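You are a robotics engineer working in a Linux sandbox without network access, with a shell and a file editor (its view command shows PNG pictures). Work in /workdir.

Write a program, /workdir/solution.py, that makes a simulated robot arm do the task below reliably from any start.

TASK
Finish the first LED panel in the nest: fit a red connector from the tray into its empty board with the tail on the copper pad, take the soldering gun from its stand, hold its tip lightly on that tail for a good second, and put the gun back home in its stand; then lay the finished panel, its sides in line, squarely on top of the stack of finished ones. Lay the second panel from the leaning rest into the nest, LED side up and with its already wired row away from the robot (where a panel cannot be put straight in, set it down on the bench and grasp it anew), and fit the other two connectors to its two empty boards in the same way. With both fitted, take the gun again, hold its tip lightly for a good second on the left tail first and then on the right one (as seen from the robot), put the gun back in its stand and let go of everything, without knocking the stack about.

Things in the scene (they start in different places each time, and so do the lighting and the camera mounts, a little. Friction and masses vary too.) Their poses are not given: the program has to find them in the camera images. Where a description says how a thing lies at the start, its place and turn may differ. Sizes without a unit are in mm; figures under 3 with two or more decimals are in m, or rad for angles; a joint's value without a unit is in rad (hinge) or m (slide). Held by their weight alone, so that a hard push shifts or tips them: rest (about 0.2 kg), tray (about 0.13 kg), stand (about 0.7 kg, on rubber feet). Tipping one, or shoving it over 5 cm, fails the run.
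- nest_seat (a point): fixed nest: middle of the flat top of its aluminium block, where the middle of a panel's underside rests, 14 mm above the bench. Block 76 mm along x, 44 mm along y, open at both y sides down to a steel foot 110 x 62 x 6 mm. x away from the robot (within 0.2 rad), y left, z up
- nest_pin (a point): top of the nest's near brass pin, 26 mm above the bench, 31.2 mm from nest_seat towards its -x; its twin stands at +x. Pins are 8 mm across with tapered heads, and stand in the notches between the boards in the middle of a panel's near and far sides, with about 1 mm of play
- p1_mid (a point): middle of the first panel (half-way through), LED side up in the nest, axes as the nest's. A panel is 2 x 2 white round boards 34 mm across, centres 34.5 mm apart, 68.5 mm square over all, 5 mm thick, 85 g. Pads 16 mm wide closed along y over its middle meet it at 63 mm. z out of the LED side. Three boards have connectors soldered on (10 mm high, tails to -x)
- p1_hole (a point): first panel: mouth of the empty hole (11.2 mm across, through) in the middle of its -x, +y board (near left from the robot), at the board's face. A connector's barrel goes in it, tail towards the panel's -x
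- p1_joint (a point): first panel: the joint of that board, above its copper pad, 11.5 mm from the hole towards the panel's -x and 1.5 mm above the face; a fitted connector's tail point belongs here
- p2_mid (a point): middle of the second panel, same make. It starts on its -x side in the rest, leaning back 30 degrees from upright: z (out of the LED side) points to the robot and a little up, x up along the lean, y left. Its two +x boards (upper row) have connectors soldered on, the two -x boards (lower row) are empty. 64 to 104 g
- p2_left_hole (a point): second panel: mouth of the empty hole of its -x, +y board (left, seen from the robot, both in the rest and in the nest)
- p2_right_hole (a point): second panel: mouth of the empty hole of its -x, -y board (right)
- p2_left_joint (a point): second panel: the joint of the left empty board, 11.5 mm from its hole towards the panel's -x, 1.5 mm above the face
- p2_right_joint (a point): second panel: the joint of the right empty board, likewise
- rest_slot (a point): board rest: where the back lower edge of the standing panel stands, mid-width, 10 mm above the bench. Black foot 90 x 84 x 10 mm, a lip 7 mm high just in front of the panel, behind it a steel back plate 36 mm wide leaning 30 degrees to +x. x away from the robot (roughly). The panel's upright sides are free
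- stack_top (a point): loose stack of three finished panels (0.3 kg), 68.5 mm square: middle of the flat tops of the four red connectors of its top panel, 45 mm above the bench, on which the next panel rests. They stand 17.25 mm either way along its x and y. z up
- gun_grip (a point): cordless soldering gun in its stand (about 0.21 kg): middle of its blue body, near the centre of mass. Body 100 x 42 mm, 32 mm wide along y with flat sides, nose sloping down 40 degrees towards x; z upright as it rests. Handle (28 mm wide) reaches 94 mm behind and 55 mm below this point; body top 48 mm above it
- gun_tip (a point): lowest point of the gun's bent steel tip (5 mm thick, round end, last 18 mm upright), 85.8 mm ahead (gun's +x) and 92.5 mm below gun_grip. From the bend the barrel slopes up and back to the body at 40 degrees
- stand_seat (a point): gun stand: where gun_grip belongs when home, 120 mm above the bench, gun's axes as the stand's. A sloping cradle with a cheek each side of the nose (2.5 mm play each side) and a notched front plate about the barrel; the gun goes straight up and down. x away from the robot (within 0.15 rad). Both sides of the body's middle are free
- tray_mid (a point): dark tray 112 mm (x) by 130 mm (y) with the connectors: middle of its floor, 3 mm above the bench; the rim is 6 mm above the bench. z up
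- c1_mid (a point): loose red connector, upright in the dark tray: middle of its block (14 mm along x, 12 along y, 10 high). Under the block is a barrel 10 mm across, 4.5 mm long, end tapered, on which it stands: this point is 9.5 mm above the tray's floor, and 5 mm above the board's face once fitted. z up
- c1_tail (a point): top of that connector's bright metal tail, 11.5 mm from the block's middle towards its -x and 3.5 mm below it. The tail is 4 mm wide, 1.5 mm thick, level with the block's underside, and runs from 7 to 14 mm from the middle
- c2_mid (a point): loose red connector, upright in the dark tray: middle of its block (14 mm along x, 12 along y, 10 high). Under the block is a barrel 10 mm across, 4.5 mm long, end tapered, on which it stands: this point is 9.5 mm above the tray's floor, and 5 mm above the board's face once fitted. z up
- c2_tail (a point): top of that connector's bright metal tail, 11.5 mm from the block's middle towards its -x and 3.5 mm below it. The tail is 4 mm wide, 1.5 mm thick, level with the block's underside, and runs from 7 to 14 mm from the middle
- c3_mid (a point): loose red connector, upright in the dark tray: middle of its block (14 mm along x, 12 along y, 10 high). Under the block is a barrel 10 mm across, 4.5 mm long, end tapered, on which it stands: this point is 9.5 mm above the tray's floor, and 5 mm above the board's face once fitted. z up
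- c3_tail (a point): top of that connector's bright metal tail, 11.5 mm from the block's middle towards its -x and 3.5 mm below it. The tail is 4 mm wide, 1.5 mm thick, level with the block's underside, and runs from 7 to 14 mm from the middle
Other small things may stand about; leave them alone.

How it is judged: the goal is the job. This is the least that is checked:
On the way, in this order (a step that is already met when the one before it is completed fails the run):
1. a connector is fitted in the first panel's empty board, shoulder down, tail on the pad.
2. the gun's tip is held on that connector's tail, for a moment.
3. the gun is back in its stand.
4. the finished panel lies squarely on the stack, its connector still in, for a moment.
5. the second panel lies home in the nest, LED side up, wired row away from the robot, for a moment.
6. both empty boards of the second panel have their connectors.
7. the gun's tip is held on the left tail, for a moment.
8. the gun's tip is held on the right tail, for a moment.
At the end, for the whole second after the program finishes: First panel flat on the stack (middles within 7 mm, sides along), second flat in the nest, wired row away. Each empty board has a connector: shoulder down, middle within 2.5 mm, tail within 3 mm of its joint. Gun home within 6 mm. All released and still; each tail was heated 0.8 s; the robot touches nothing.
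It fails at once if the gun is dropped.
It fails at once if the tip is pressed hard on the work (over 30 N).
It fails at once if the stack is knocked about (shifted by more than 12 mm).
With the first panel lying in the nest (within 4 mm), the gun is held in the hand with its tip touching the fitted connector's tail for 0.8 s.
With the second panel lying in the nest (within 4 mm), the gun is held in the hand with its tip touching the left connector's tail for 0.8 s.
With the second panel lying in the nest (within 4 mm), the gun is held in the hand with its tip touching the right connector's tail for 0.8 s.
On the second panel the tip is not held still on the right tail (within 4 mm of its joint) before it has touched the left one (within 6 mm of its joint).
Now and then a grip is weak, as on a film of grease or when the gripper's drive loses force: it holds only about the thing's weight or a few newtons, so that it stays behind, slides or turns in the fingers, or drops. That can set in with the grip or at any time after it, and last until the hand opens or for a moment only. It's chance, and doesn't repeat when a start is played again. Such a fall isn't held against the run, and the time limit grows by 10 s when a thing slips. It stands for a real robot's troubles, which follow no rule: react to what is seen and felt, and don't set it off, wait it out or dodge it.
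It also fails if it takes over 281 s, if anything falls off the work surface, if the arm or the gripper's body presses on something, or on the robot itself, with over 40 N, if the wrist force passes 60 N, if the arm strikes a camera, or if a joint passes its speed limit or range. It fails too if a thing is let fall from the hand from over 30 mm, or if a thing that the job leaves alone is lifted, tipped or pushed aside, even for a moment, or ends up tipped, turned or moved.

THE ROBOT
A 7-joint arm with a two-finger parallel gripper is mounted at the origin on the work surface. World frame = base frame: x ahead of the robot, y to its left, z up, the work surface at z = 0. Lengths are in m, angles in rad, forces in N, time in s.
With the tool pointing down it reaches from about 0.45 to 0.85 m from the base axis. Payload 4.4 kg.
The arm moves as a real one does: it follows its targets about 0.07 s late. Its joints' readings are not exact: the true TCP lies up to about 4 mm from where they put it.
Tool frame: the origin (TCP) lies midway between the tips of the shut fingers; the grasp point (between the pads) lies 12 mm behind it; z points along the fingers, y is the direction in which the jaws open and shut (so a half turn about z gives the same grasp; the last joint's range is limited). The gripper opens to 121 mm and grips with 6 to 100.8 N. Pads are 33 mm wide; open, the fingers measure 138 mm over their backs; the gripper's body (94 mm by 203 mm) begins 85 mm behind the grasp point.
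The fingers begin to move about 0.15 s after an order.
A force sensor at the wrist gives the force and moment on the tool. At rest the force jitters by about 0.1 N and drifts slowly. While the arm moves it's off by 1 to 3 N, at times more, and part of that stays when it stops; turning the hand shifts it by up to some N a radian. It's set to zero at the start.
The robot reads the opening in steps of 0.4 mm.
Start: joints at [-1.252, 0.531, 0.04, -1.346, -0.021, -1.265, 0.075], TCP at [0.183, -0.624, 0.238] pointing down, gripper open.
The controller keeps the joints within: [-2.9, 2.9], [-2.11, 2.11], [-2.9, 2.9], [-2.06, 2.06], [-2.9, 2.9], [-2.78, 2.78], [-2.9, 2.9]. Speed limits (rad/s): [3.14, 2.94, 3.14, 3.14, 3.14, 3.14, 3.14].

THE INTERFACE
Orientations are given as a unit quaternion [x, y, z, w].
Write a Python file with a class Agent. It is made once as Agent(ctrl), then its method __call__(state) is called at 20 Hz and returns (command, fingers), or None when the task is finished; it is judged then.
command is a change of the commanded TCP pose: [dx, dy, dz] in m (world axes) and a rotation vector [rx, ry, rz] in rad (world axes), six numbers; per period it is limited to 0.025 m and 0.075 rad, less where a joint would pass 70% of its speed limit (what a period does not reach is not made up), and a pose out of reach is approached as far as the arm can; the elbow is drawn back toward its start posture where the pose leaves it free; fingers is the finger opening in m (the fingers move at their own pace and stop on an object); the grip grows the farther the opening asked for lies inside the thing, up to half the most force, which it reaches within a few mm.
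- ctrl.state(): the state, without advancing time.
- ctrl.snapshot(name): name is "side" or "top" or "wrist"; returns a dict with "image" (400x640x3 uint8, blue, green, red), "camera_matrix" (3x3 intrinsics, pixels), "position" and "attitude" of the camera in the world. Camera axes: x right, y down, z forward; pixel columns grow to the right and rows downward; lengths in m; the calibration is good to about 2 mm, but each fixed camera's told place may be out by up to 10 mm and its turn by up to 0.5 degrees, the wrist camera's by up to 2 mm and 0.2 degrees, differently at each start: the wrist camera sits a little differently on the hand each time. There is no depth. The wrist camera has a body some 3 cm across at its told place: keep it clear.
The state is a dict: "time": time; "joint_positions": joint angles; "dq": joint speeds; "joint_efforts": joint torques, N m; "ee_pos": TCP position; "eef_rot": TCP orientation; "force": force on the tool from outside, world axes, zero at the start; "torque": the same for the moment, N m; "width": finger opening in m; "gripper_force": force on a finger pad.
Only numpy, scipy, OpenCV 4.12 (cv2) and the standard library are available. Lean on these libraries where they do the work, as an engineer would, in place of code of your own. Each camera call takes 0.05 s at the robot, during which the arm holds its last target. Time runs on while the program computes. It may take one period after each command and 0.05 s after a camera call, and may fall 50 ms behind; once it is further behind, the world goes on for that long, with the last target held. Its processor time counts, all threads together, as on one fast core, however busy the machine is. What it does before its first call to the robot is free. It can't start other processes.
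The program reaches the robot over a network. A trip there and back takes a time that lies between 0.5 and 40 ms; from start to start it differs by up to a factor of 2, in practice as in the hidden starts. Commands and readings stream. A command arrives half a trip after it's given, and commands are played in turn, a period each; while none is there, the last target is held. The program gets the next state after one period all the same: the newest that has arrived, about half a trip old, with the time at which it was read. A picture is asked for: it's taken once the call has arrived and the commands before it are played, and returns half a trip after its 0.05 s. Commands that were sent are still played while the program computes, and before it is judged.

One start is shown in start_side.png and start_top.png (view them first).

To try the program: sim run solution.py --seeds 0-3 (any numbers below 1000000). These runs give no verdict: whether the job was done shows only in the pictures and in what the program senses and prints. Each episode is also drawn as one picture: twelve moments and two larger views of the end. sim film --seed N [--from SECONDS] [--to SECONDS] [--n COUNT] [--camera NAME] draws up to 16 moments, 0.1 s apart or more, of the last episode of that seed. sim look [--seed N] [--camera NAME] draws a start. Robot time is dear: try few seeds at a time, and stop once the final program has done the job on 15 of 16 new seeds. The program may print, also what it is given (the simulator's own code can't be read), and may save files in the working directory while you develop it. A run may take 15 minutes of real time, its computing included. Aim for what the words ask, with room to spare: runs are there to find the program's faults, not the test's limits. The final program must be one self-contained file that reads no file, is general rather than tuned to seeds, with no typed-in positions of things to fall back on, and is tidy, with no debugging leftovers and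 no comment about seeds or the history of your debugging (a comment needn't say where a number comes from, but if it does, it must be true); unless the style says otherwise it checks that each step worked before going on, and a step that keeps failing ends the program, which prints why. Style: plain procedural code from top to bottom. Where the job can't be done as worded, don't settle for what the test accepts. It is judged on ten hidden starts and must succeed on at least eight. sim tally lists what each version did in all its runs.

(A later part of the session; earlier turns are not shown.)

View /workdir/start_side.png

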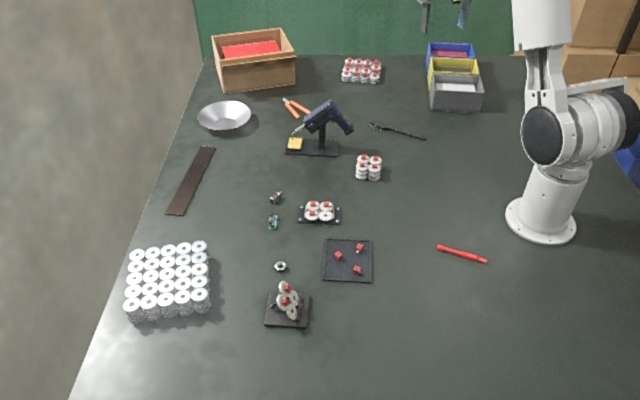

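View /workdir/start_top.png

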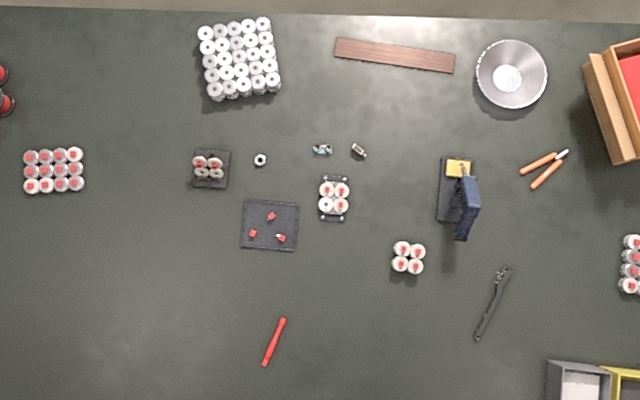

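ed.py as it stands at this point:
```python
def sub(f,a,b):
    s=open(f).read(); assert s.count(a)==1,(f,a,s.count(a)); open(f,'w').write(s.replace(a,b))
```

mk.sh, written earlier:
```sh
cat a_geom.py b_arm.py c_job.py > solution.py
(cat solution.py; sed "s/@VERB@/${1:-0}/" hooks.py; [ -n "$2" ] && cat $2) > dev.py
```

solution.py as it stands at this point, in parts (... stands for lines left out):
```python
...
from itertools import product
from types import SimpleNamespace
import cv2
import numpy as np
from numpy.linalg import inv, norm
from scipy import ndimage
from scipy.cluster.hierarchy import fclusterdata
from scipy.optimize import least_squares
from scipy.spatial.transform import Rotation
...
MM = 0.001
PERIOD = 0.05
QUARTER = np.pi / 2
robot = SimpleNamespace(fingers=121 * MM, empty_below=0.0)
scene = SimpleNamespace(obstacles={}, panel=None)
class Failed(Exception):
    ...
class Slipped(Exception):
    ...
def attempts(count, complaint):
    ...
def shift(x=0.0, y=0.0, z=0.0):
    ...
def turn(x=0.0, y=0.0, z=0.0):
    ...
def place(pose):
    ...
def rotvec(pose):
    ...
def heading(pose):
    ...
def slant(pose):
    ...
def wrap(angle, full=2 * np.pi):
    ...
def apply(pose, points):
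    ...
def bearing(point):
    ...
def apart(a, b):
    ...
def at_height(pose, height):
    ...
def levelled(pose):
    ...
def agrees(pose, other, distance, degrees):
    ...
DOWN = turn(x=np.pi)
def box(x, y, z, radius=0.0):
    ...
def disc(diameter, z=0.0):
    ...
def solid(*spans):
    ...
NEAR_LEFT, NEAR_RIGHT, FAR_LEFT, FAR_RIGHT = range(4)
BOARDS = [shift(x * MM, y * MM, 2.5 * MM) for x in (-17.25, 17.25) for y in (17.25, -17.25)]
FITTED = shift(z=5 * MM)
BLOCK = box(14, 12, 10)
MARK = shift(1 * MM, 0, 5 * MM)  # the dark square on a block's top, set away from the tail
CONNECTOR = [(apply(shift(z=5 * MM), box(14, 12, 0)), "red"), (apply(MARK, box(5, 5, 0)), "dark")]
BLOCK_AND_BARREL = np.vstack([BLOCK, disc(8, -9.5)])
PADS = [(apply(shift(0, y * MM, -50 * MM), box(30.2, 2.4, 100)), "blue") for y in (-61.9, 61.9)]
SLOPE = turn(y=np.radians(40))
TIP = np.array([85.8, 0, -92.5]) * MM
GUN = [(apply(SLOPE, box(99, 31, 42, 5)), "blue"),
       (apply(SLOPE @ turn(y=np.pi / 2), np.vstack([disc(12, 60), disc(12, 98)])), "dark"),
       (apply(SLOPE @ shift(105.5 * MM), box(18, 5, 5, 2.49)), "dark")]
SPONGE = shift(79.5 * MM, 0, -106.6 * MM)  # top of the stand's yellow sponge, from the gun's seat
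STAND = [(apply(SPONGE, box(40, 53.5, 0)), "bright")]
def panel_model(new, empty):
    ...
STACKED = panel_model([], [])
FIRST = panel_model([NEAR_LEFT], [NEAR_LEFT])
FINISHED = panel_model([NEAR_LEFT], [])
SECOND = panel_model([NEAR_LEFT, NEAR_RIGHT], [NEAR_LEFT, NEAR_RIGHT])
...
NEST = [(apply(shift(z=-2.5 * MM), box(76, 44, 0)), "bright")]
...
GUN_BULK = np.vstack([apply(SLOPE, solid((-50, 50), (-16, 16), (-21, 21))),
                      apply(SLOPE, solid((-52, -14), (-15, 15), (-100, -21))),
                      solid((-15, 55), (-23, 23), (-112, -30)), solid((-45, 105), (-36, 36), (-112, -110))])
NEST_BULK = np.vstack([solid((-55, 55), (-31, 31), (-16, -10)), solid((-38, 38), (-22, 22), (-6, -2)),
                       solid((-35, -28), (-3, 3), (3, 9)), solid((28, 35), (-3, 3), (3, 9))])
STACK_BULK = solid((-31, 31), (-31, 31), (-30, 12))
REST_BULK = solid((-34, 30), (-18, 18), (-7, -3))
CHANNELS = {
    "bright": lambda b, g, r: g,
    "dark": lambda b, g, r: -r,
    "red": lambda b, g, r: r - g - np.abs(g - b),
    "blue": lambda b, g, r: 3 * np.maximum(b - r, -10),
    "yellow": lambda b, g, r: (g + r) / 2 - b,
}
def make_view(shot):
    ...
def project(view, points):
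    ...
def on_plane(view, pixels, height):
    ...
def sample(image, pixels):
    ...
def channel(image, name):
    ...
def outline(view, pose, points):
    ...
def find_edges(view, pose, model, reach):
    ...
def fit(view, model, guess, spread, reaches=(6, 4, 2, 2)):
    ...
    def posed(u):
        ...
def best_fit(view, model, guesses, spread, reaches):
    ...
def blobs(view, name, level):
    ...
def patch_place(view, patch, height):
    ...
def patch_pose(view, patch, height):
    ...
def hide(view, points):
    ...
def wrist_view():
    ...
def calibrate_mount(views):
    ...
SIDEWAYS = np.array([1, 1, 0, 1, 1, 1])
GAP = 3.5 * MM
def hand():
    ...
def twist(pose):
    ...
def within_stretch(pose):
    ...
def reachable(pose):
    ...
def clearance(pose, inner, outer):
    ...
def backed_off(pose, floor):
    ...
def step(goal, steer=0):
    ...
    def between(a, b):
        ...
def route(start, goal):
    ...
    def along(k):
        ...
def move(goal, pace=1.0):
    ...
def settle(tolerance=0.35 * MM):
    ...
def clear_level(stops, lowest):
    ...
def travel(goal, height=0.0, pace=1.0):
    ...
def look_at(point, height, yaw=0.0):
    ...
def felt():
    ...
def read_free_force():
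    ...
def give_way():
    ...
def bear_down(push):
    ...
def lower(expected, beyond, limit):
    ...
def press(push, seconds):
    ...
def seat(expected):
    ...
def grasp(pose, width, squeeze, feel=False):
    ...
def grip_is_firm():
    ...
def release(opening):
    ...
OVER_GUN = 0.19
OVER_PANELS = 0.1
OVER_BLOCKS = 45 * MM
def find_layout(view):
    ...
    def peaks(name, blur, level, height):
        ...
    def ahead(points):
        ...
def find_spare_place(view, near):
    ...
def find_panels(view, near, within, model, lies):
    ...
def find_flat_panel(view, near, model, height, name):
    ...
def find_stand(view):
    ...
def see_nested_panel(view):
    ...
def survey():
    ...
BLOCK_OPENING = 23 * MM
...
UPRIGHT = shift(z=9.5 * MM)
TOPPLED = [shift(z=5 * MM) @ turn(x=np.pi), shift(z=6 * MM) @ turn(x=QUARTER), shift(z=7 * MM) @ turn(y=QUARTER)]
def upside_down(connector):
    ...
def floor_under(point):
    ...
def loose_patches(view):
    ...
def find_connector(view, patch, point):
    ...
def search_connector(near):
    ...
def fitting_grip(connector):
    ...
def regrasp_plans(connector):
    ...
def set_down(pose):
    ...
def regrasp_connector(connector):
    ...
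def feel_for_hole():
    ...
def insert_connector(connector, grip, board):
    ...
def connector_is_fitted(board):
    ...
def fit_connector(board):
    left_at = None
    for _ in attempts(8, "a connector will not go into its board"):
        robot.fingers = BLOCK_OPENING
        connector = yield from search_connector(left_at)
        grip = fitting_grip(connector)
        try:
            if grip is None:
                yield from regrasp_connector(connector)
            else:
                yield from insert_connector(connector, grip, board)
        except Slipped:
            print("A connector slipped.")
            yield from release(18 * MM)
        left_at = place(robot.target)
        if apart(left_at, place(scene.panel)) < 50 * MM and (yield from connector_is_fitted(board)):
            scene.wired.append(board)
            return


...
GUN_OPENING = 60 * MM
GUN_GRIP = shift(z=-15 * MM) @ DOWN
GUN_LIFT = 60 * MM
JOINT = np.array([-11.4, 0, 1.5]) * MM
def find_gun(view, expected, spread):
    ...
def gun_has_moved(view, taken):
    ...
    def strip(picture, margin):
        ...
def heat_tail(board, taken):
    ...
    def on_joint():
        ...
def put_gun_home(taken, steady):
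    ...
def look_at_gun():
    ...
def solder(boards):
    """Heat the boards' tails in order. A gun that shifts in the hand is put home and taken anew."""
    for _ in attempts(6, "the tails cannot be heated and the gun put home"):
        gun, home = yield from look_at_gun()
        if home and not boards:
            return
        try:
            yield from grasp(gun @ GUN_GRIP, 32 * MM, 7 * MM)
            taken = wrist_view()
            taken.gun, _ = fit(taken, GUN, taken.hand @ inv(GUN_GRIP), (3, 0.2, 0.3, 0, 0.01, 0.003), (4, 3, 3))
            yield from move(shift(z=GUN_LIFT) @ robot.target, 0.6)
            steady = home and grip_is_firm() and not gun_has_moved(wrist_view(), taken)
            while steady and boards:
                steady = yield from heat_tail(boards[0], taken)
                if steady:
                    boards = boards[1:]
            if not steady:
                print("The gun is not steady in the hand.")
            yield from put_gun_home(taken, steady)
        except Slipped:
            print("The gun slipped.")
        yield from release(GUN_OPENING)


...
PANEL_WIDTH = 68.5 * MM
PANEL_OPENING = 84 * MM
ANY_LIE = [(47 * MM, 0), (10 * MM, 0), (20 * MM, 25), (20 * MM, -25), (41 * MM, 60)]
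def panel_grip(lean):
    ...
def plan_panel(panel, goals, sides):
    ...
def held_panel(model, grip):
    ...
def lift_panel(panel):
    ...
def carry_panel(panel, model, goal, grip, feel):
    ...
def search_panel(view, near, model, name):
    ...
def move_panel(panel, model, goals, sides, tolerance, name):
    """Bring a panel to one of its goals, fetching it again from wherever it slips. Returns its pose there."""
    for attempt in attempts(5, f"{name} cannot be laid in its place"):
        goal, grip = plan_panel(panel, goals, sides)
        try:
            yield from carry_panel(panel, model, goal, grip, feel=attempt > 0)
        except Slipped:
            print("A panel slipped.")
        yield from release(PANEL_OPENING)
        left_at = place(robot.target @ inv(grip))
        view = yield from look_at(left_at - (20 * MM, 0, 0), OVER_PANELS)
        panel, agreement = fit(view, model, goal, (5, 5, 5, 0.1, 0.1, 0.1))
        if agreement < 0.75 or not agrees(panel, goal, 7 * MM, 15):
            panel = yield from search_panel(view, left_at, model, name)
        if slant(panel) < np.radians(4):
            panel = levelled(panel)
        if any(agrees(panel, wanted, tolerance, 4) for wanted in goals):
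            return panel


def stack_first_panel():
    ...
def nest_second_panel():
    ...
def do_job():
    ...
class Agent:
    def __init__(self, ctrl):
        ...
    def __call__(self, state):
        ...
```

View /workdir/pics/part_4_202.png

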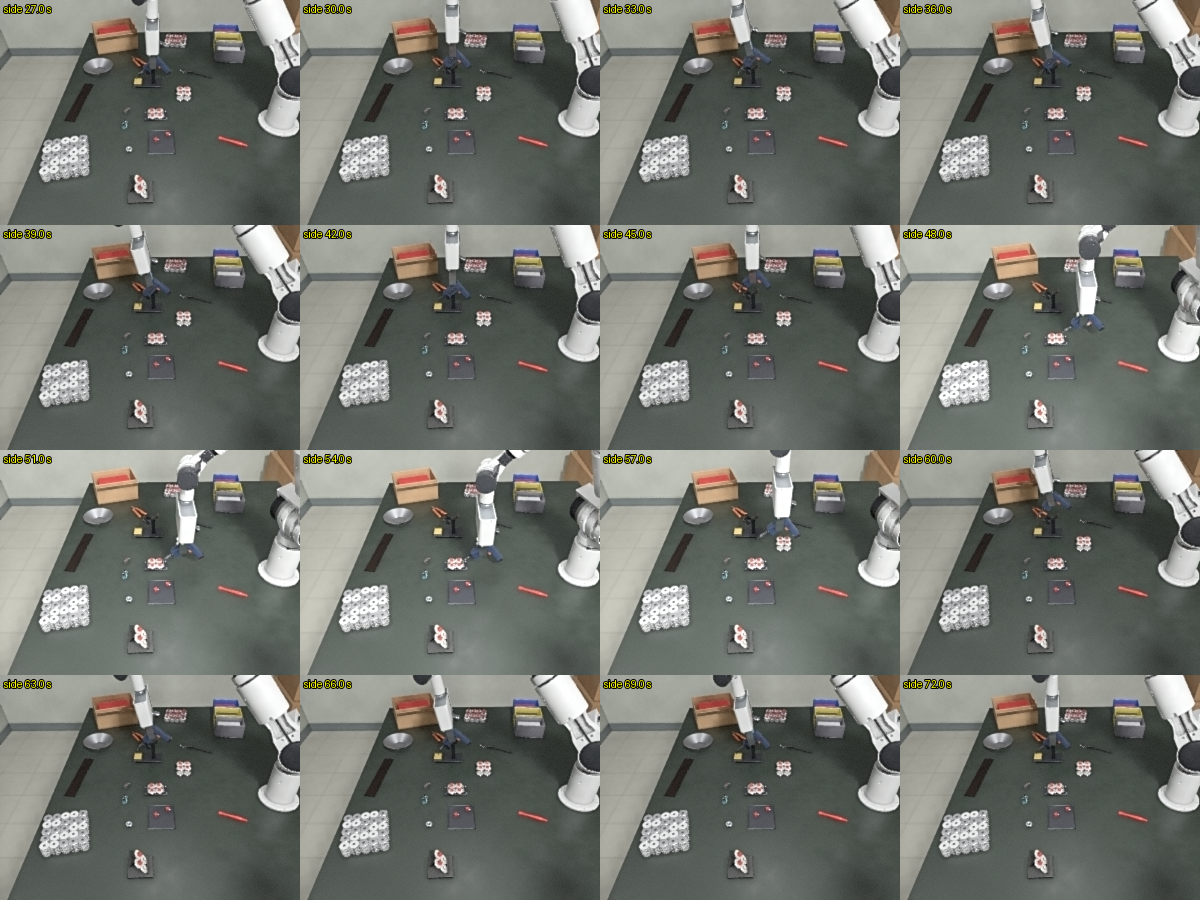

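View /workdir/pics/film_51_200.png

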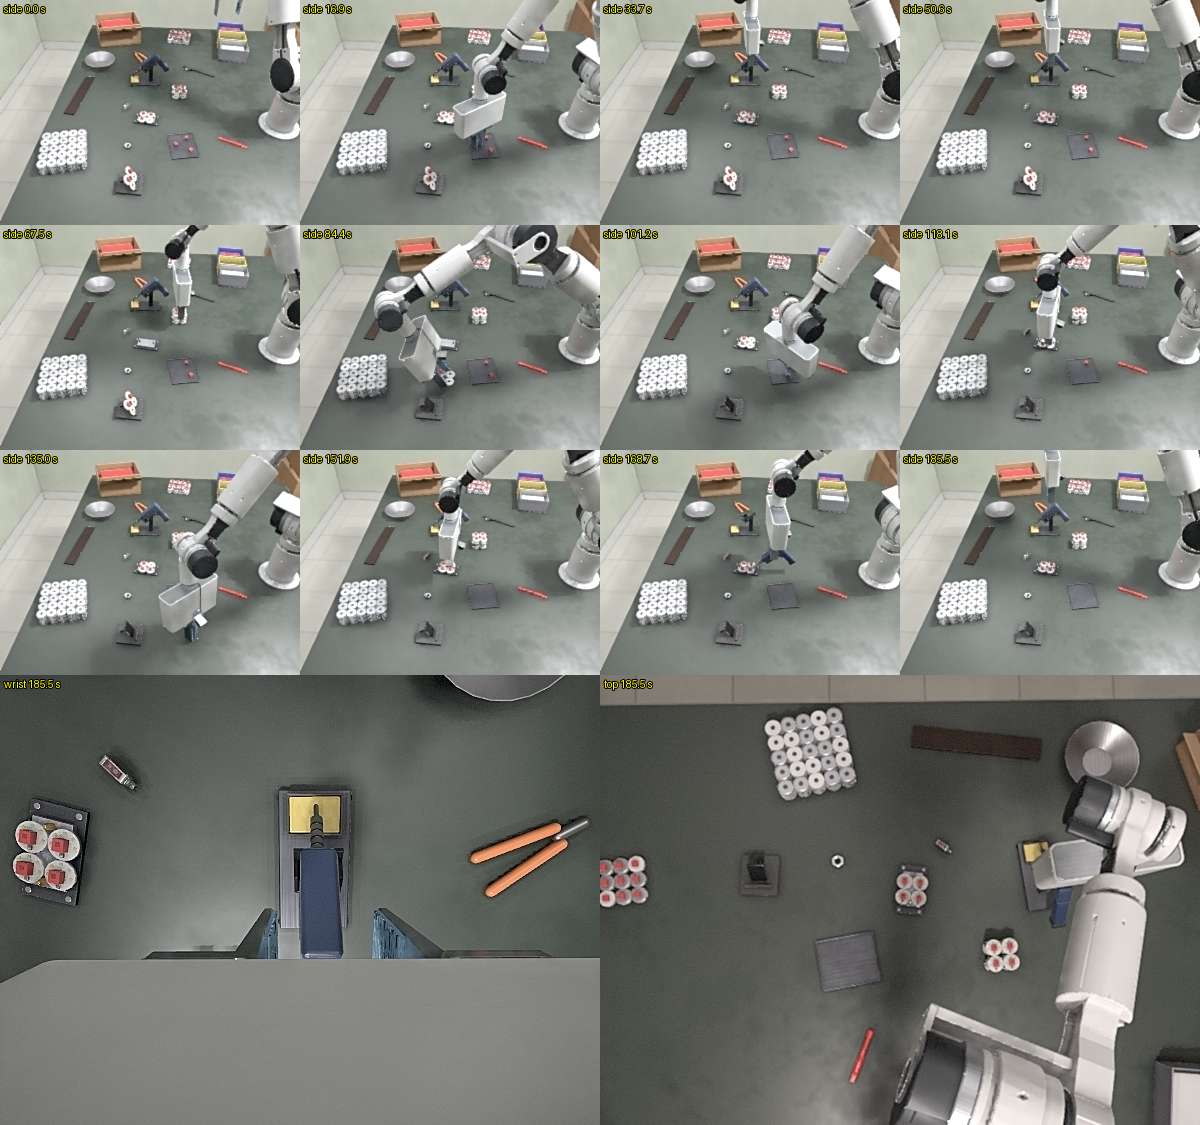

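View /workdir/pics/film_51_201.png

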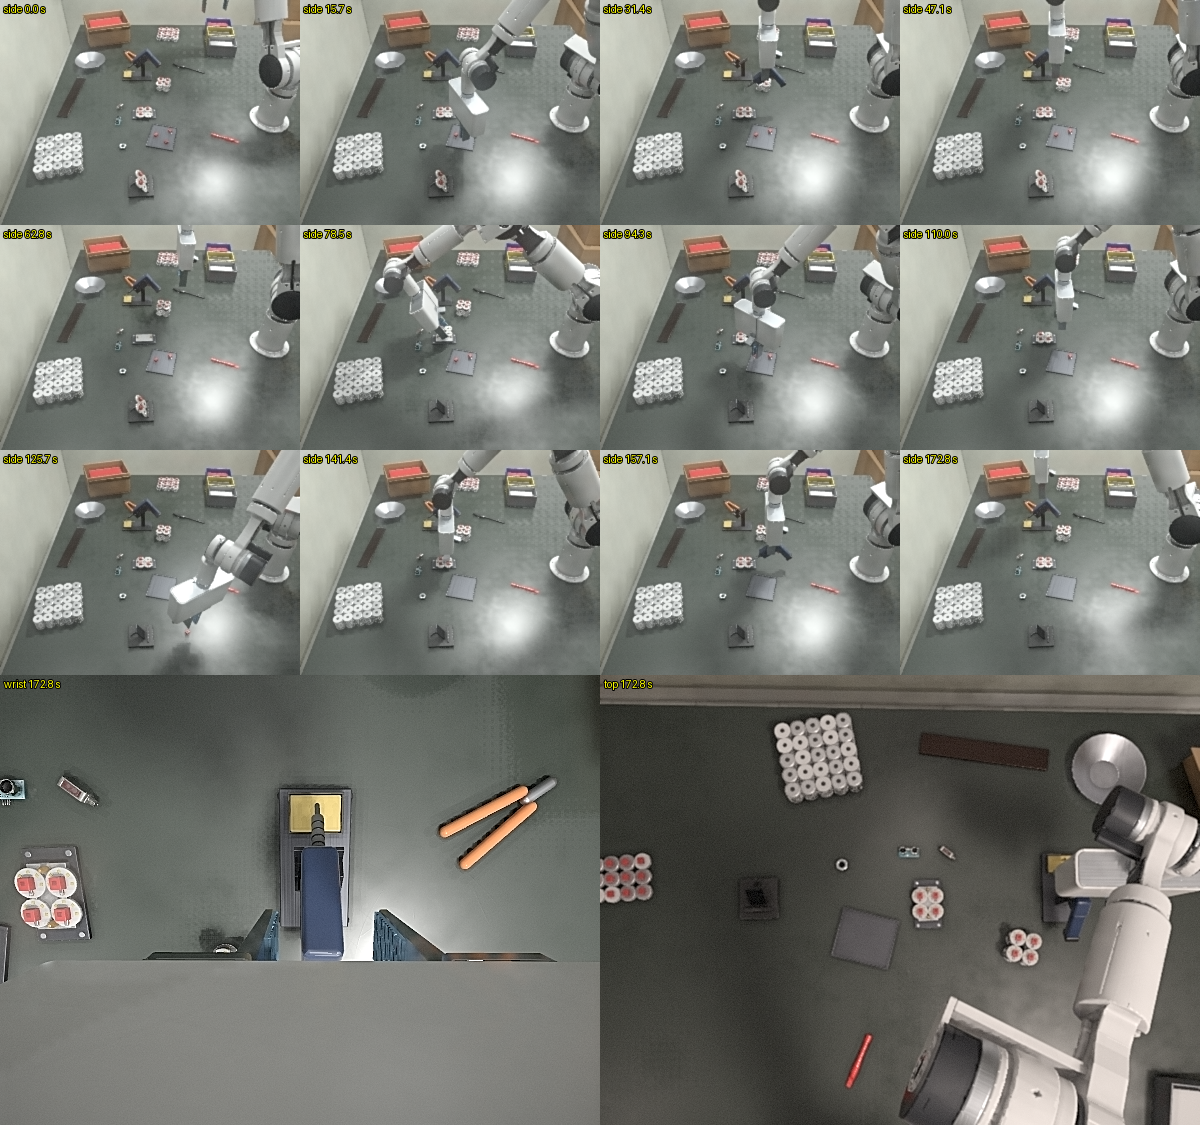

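```bash
cd /workdir && python3 - <<'E'
from ed import sub
sub('c_job.py','attempts(6, "the tails','attempts(9, "the tails')
sub('c_job.py','attempts(8, "a connector','attempts(10, "a connector')
sub('c_job.py','attempts(5, f"{name}','attempts(7, f"{name}')
E
sh mk.sh 1; md5sum solution.py; time sim run solution.py --seeds 204-207 | tee f1.txt
```

```text
33f31f1422c7e73966049faf613a27f1  solution.py
seed 204: ran (152.57 s, 0.17 s of it while the program computed)
  peaks (forces smoothed over 0.04 s; joint_speed as a share of its limit): {'wrist_N': 8.12, 'joint_speed': 0.48}
  printed:
    Job done.
seed 205: ran (178.5 s, 0.53 s of it while the program computed)
  peaks (forces smoothed over 0.04 s; joint_speed as a share of its limit): {'wrist_N': 11.32, 'joint_speed': 0.41}
  printed:
    A connector slipped.
    The gun is not steady in the hand.
    Job done.
seed 206: ran (232.98 s, 0.55 s of it while the program computed)
  peaks (forces smoothed over 0.04 s; joint_speed as a share of its limit): {'wrist_N': 14.06, 'joint_speed': 0.48}
  printed:
    The gun is not steady in the hand.
    Job done.
seed 207: ran (182.56 s, 0.55 s of it while the program computed)
  peaks (forces smoothed over 0.04 s; joint_speed as a share of its limit): {'wrist_N': 10.44, 'joint_speed': 0.47}
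  printed:
    The gun is not steady in the hand.
    Job done.
seed 204 drawn, picture: /workdir/pics/film_55_204.png
seed 205 drawn, picture: /workdir/pics/film_55_205.png
seed 206 drawn, picture: /workdir/pics/film_55_206.png
seed 207 drawn, picture: /workdir/pics/film_55_207.png
4 run

real	5m7.218s
user	0m0.035s
sys	0m0.005s
```

View /workdir/pics/film_55_206.png

View /workdir/pics/film_55_205.png

View /workdir/pics/film_55_207.png

```bash
cd /workdir && sim tally | tail -1
```

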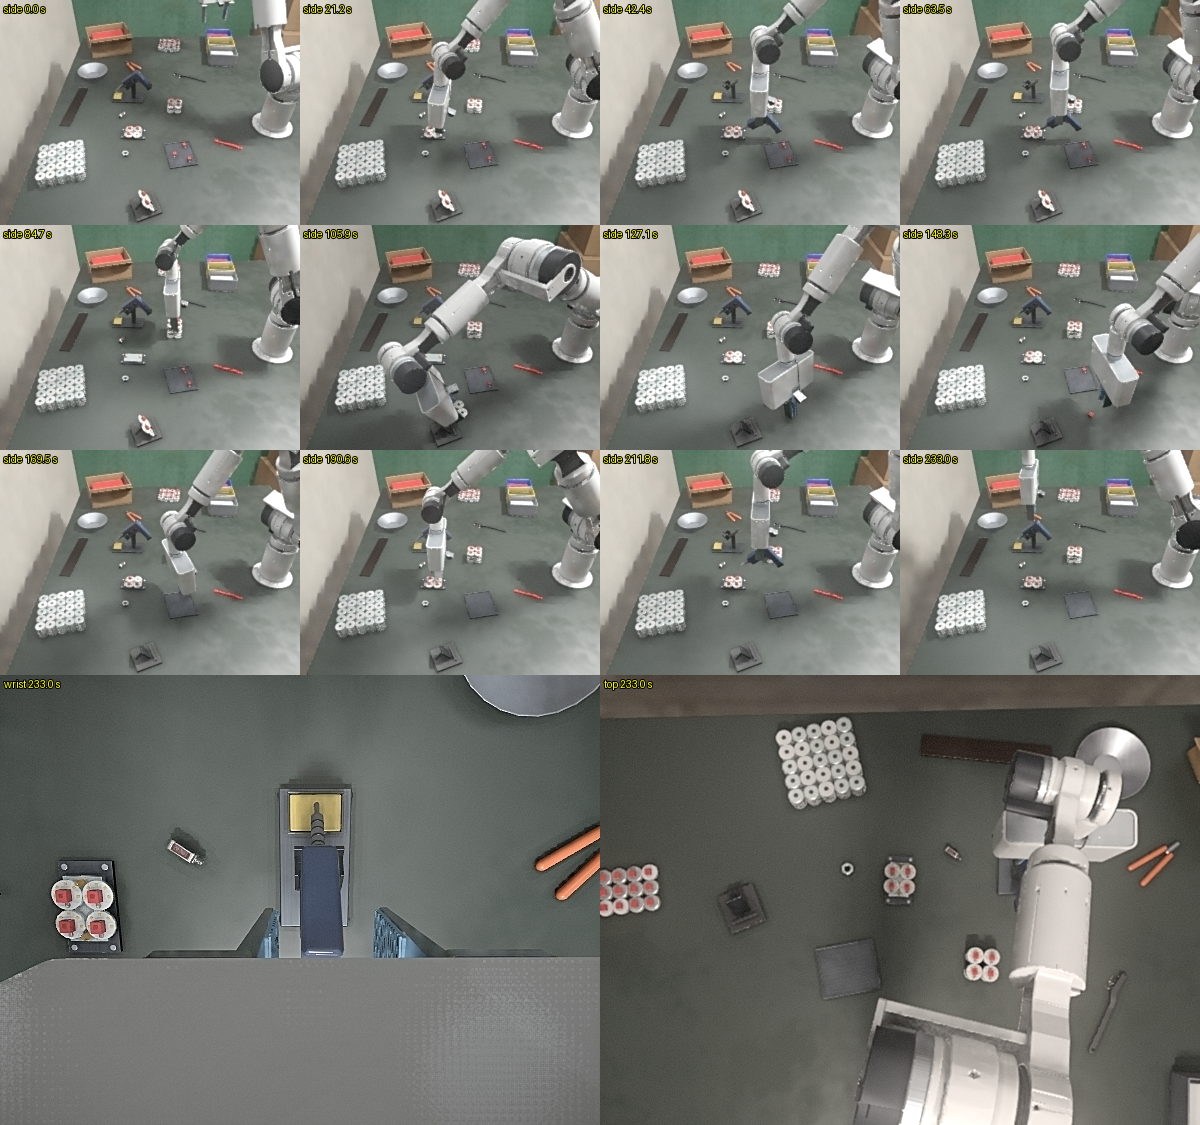

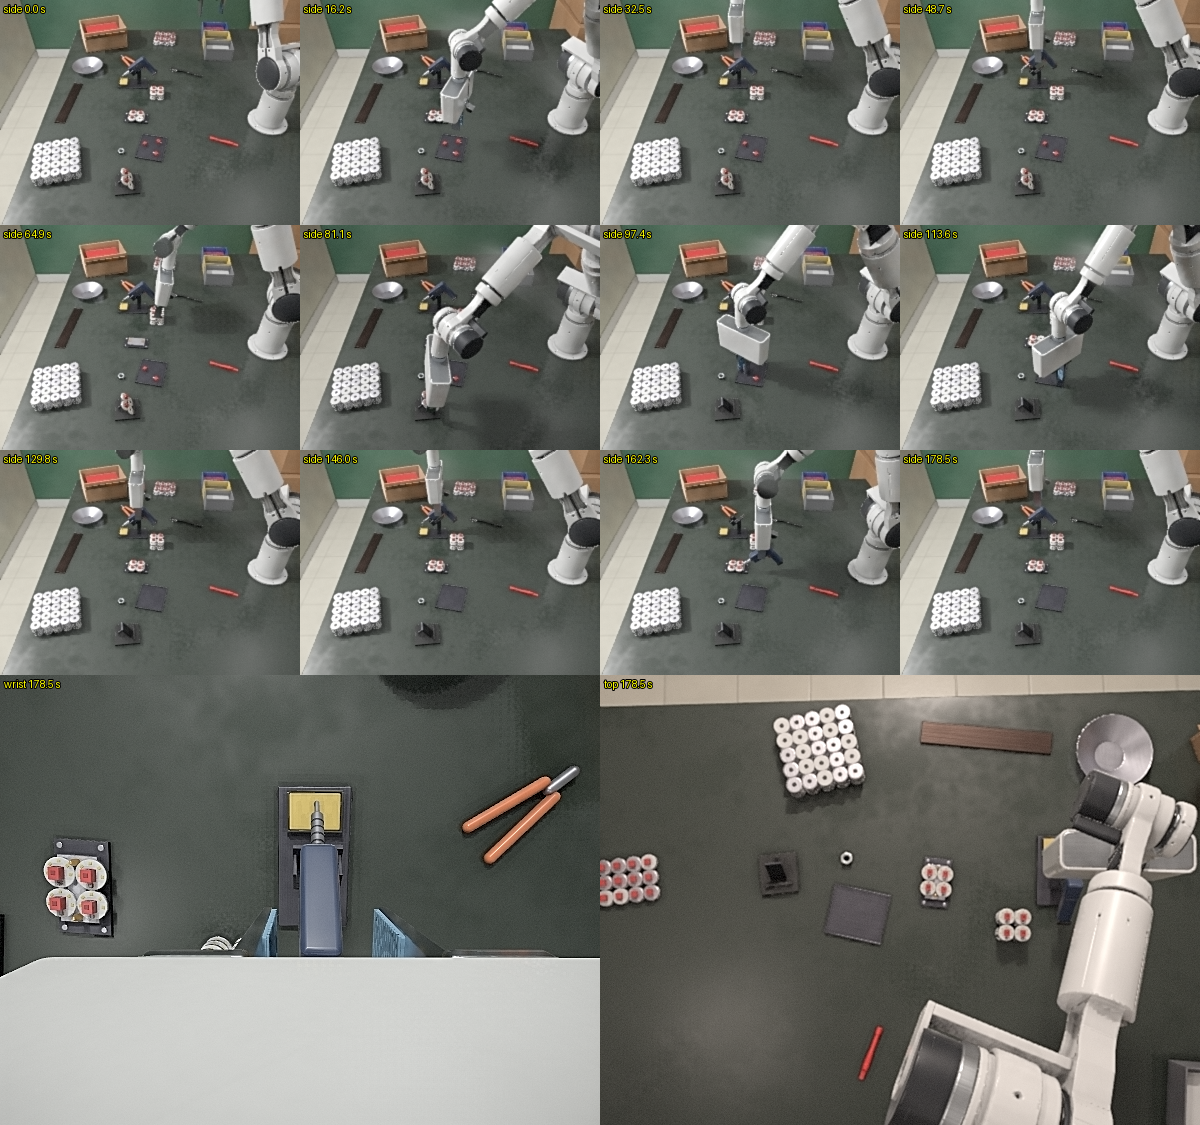

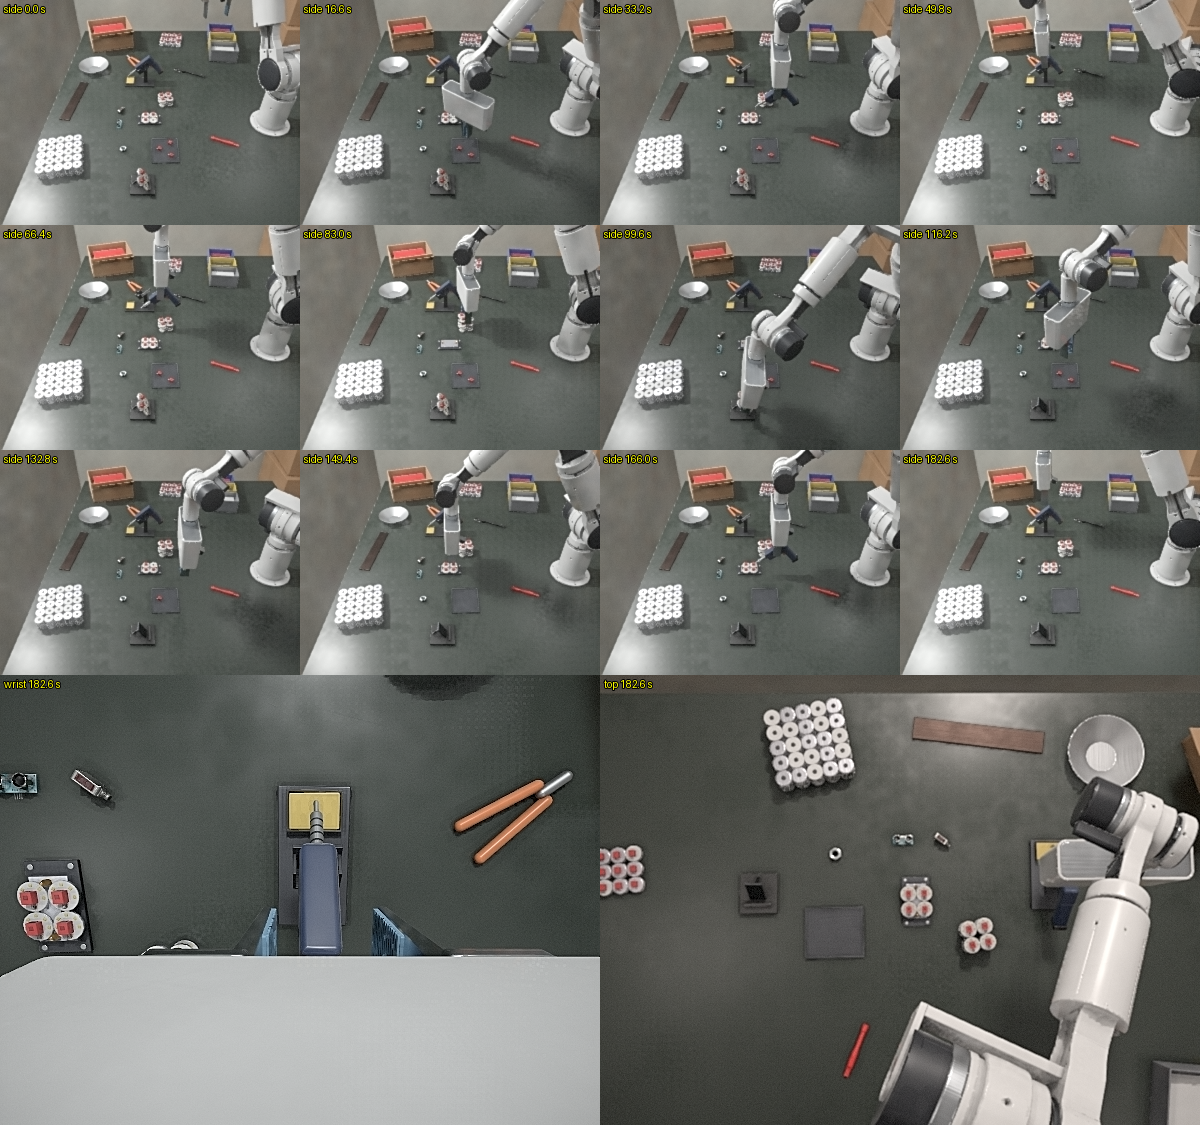

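```text
version 19, solution.py as it stands: 4 runs, on seeds 204-207; peak wrist force 14 N, highest fall 0 mm, largest shift of a thing to be left alone 0 mm
```

```bash
cd /workdir && sim film --seed 206 --from 34 --to 49 --n 16 --camera wrist; sim film --seed 207 --from 33 --to 48 --n 16 --camera wrist
```

```text
picture: /workdir/pics/part_5_206.png
picture: /workdir/pics/part_6_207.png
```

View /workdir/pics/part_5_206.png

View /workdir/pics/part_6_207.png

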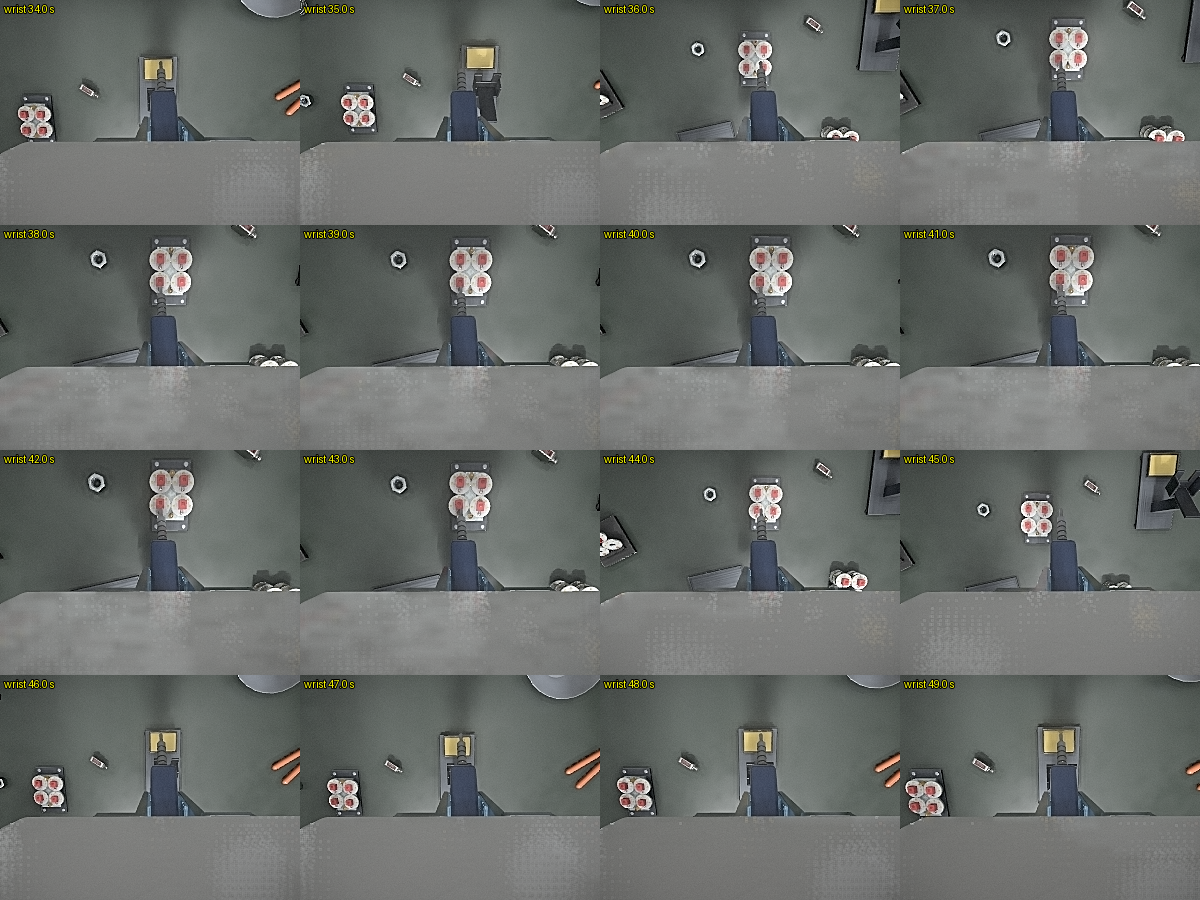

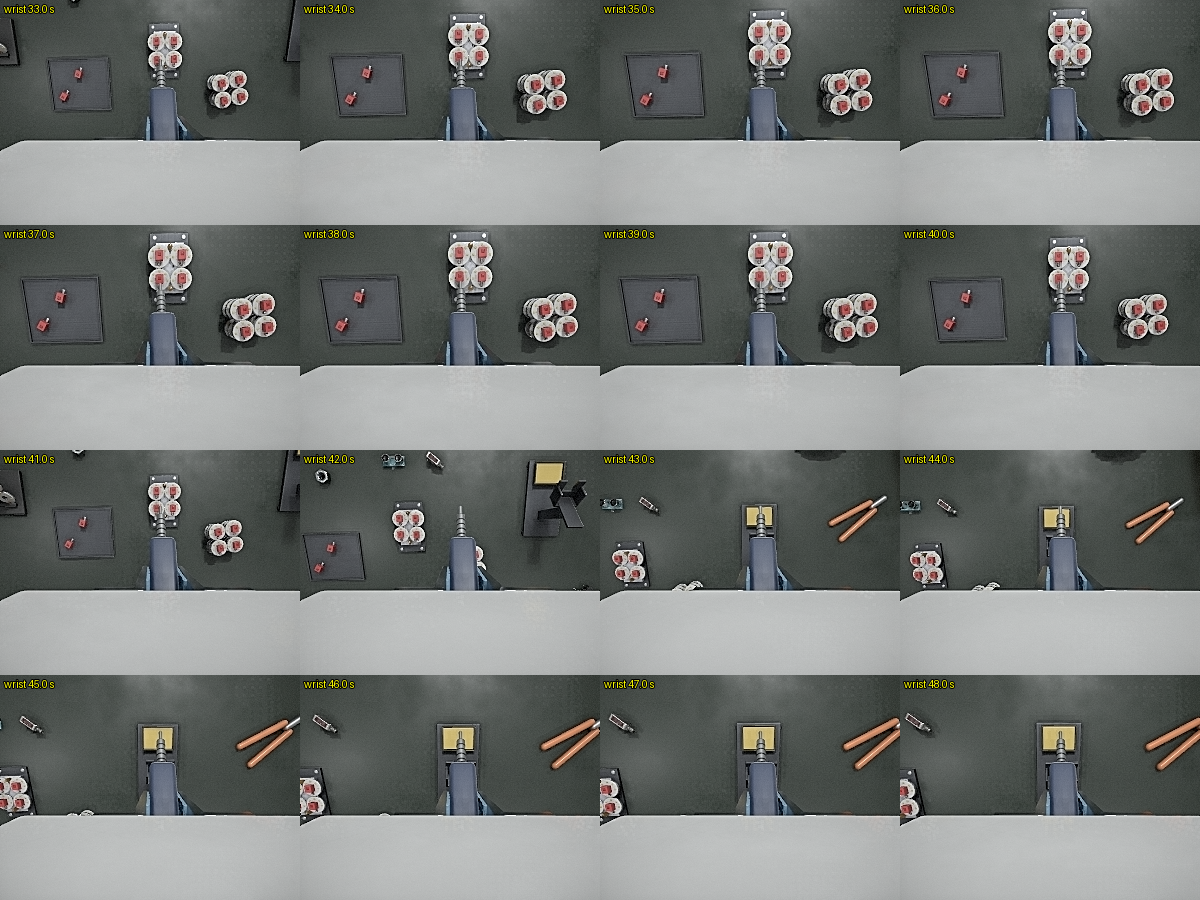

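```bash
cd /workdir && cat dv.py | head -20; cat > hm.py <<'E'
from dv import *
import sys
for f in sys.argv[1:]:
    L=pickle.load(open(f,'rb')); S=L['states']
    t=np.array([s['time'] for s in S]); F=np.array([s['force'] for s in S]); P=np.array([s['ee_pos'] for s in S])*1000; T=np.array([s['target'][:3,3] for s in S])*1000
    vs=[v for v in L['views'] if v.who.startswith('heat_tail')]
    if not vs: continue
    l2=max(int(v.who.split(':')[1]) for v in vs)
    for v in vs:
        if int(v.who.split(':')[1])!=l2: continue
        i=np.argmin(abs(t-v.t)); j=i-30
        k=j
        while T[k-1,2]-T[k,2]>0.05: k-=1
        free=F[k-3:k+1].mean(0)
        print(f[6:-4],f'{v.t:.0f}','pre',(F[k:j-3,2]-free[2]).max().round(1),'in',(F[j-3:j+9,2]-free[2]).round(1),'min',(F[j:i,2]-free[2]).min().round(2),'xy',(P[i,:2]-T[k,:2]).round(2))
E
python3 hm.py $(ls -t d/log_*.pkl | head -26)
```

```text
from z import *
np.set_printoptions(precision=2,suppress=True,linewidth=200)
def overlay(S,v,model,pose,w=128,k=4):
    c=np.round(S.project(v,S.apply(pose,np.vstack([p for p,_ in model]))).mean(0)).astype(int)
    im=crop(v.image.astype(np.uint8),int(c[0]),int(c[1]),w,w,k)
    sp,n,o,s=S.find_edges(v,pose,model,2)
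    for p,oo,ss in zip(S.project(v,S.apply(pose,sp)),o,s):
        q=(p-(c+.5-(w-1)/2)+.5)*k-.5
        cv2.circle(im,tuple(int(x) for x in np.round(q)),1,(0,255,0) if abs(oo)<1 and ss>8 else (255,0,255),-1)
    return im
def fmt(S,T): return f"{S.place(T)*1000} {np.degrees(S.rotvec(T))}"
Traceback (most recent call last):
  File "/workdir/hm.py", line 15, in <module>
    print(f[6:-4],f'{v.t:.0f}','pre',(F[k:j-3,2]-free[2]).max().round(1),'in',(F[j-3:j+9,2]-free[2]).round(1),'min',(F[j:i,2]-free[2]).min().round(2),'xy',(P[i,:2]-T[k,:2]).round(2))
                                     ~~~~~~~~~~~~~~~~~~~~~~~~^^
ValueError: zero-size array to reduction operation maximum which has no identity
```

```bash
cd /workdir && sed -i 's/        k=j$/        k=j-6/' hm.py && python3 hm.py $(ls -t d/log_*.pkl | head -26)
```

```text
4764_1978_1921 38 pre 0.3 in [-0.   0.   0.9  1.9  2.3  2.7  2.6  2.6  2.7  2.9  2.9  3. ] min 1.85 xy [-0.01 -0.02]
4764_1978_1921 178 pre 0.3 in [-0.3  0.1  1.   1.9  2.3  2.9  2.9  2.9  2.9  3.1  3.2  3.2] min 1.87 xy [ 0.05 -0.03]
4764_1978_1921 184 pre 0.3 in [-0.1 -0.1  0.8  1.5  2.5  2.7  2.8  2.8  2.7  2.7  2.6  2.6] min 1.48 xy [ 0.08 -0.03]
4704_2014_1738 48 pre 0.5 in [0.1 0.5 0.7 1.5 1.9 2.4 2.5 2.5 2.7 2.7 3.  2.9] min 1.47 xy [ 0.02 -0.01]
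4704_2014_1738 159 pre 0.6 in [-0.3  0.1  0.7  1.4  2.1  2.6  2.7  2.4  2.6  2.9  2.7  2.9] min 1.42 xy [-0.01 -0.06]
4704_2014_1738 165 pre 0.5 in [0.3 0.2 0.7 1.5 2.2 2.3 2.4 2.3 2.3 2.2 2.2 2.3] min 1.48 xy [0.1  0.05]
4816_1639_1714 39 pre 0.7 in [0.1 0.2 1.1 1.9 2.5 2.8 2.8 2.8 3.  2.9 3.2 3.2] min 1.9 xy [-0.02  0.02]
4816_1639_1714 157 pre 0.8 in [0.7 0.5 0.6 1.6 2.  2.5 2.5 2.6 2.5 2.6 2.9 2.8] min 1.61 xy [-0.01 -0.01]
4816_1639_1714 163 pre 0.5 in [ 0.1 -0.2  0.5  1.3  2.1  2.3  2.4  2.4  2.3  2.3  2.4  2.5] min 1.25 xy [ 0.11 -0.05]
4946_1316_1601 40 pre 0.6 in [0.3 0.6 1.2 1.8 2.7 3.  3.  3.1 3.  3.  2.8 3.1] min 1.84 xy [-0.07  0.05]
4946_1316_1601 145 pre 0.4 in [0.2 0.3 0.6 1.4 2.3 2.7 2.7 2.6 2.7 2.5 2.6 2.8] min 1.44 xy [-0.01  0.02]
4946_1316_1601 152 pre 0.5 in [-0.  -0.1  1.   1.8  2.3  2.7  2.8  2.7  2.6  2.7  2.7  2.6] min 1.82 xy [ 0.05 -0.17]
5050_858_1747 42 pre 0.3 in [-0.1  0.   1.   1.9  2.6  3.   3.2  3.1  3.2  3.2  3.2  3.3] min 1.87 xy [ 0.02 -0.06]
5050_858_1747 159 pre 0.3 in [0.3 0.2 0.4 1.2 2.  2.5 2.9 2.8 2.9 2.8 2.9 2.9] min 1.18 xy [ 0.01 -0.05]
5050_858_1747 166 pre 0.6 in [-0.3  0.2  1.   1.6  2.4  2.9  3.1  3.2  3.1  3.2  3.2  3.2] min 1.58 xy [ 0.08 -0.04]
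4759_1041_1557 41 pre 0.4 in [-0.4 -0.3  0.8  1.6  2.4  2.9  2.9  2.8  2.7  3.   2.9  3. ] min 1.63 xy [-0.09 -0.06]
4759_1041_1557 141 pre 0.3 in [-0.1  0.2  0.8  1.5  2.3  2.7  2.7  2.6  2.7  2.8  2.8  2.9] min 1.46 xy [ 0.01 -0.  ]
4759_1041_1557 147 pre 0.4 in [ 0.  -0.   0.6  1.5  2.1  2.6  2.5  2.3  2.4  2.4  2.6  2.5] min 1.46 xy [0.14 0.35]
5015_2277_1523 39 pre 0.5 in [-0.2  0.3  1.2  1.8  2.8  3.2  3.1  3.2  3.2  3.2  3.3  3.4] min 1.81 xy [0.04 0.03]
5015_2277_1523 138 pre 0.4 in [-0.5 -0.1  0.7  1.5  2.   2.6  2.6  2.5  2.6  2.8  3.   3.1] min 1.45 xy [0.02 0.  ]
5015_2277_1523 144 pre 0.3 in [-0.2  0.3  1.   1.8  2.5  3.   3.   3.1  3.1  3.   3.   3. ] min 1.77 xy [0.16 0.66]
4922_1307_1470 38 pre 0.5 in [0.3 0.  0.8 2.  2.7 3.2 3.3 3.2 3.1 3.3 3.2 3.2] min 1.99 xy [ 0.09 -0.01]
4922_1307_1470 131 pre 0.4 in [ 0.1 -0.1  0.8  1.4  2.7  2.9  3.1  3.1  3.2  3.   3.2  3.2] min 1.43 xy [ 0.06 -0.05]
4922_1307_1470 138 pre 0.2 in [-0.   0.4  1.   2.   2.8  3.1  3.1  3.2  3.1  3.1  3.2  3.1] min 1.96 xy [ 0.09 -0.09]
4946_1316_1047 67 pre 0.7 in [ 0.1 -0.1  0.4  1.3  1.8  2.   2.   1.9  1.9  1.9  1.9  2. ] min 1.31 xy [-0.09 -0.03]
5109_1372_2073 99 pre 0.3 in [0.1 0.3 0.9 1.5 2.2 2.5 2.8 2.7 2.7 2.6 2.7 2.6] min 1.52 xy [ 0.01 -0.04]
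5109_1372_2073 192 pre 0.4 in [0.  0.4 1.1 1.7 2.8 3.1 3.1 3.2 3.2 3.  3.2 3.2] min 1.73 xy [ 0.04 -0.05]
5109_1372_2073 199 pre 0.7 in [-0.4  0.1  0.9  1.6  2.2  2.5  2.7  2.6  2.6  2.6  2.7  2.6] min 1.57 xy [ 0.04 -0.07]
5211_1213_1920 114 pre 0.6 in [0.  0.2 0.6 1.3 2.1 2.4 2.4 2.5 2.6 2.5 2.5 2.5] min 1.26 xy [-0.09 -0.04]
4322_1983_727 38 pre 0.7 in [0.7 0.5 0.9 1.5 2.3 2.7 2.9 2.9 2.8 2.9 2.8 2.8] min 1.5 xy [-0.07 -0.05]
5211_1213_1677 64 pre 0.3 in [-0.1  0.1  1.   1.7  2.3  3.1  3.2  3.2  3.4  3.2  3.3  3.3] min 1.68 xy [-0.02 -0.04]
5211_1213_1677 151 pre 0.6 in [0.  0.2 1.1 2.1 2.7 3.5 3.6 3.6 3.6 3.6 3.6 3.6] min 2.13 xy [-0.12 -0.  ]
5211_1213_1677 159 pre 0.2 in [-0.5  0.5  1.1  2.1  3.1  3.4  3.5  3.5  3.4  3.6  3.5  3.5] min 2.15 xy [0.06 0.04]
5109_1372_1264 105 pre 0.3 in [-0.1  0.3  0.8  1.7  2.6  3.1  3.1  3.3  3.2  3.2  3.2  3.1] min 1.72 xy [ 0.07 -0.03]
4946_1316_402 33 pre 1.7 in [ 0.5  0.5 -1.2 -0.6 -1.2 -0.2  0.6  1.1  0.  -0.4 -0.   0. ] min -1.78 xy [-39.43  82.65]
4945_1316_1593 46 pre 0.3 in [-0.   0.2  0.9  1.6  2.2  2.6  2.8  2.6  2.6  2.5  2.5  2.8] min 1.61 xy [-0.02 -0.02]
5211_1213_1585 40 pre 0.8 in [0.1 0.5 0.8 1.5 2.4 2.8 2.9 2.8 2.8 2.9 2.9 3.1] min 1.47 xy [-0.21 -0.11]
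5211_1213_1585 142 pre 0.1 in [-0.4 -0.1  0.8  1.8  2.6  3.   3.2  3.2  3.2  3.2  3.2  3.2] min 1.78 xy [-0.01 -0.11]
5211_1213_1585 150 pre 0.4 in [-0.2  0.   0.8  1.6  2.2  3.   3.   2.9  3.   3.   3.   3. ] min 1.63 xy [ 0.11 -0.1 ]
```

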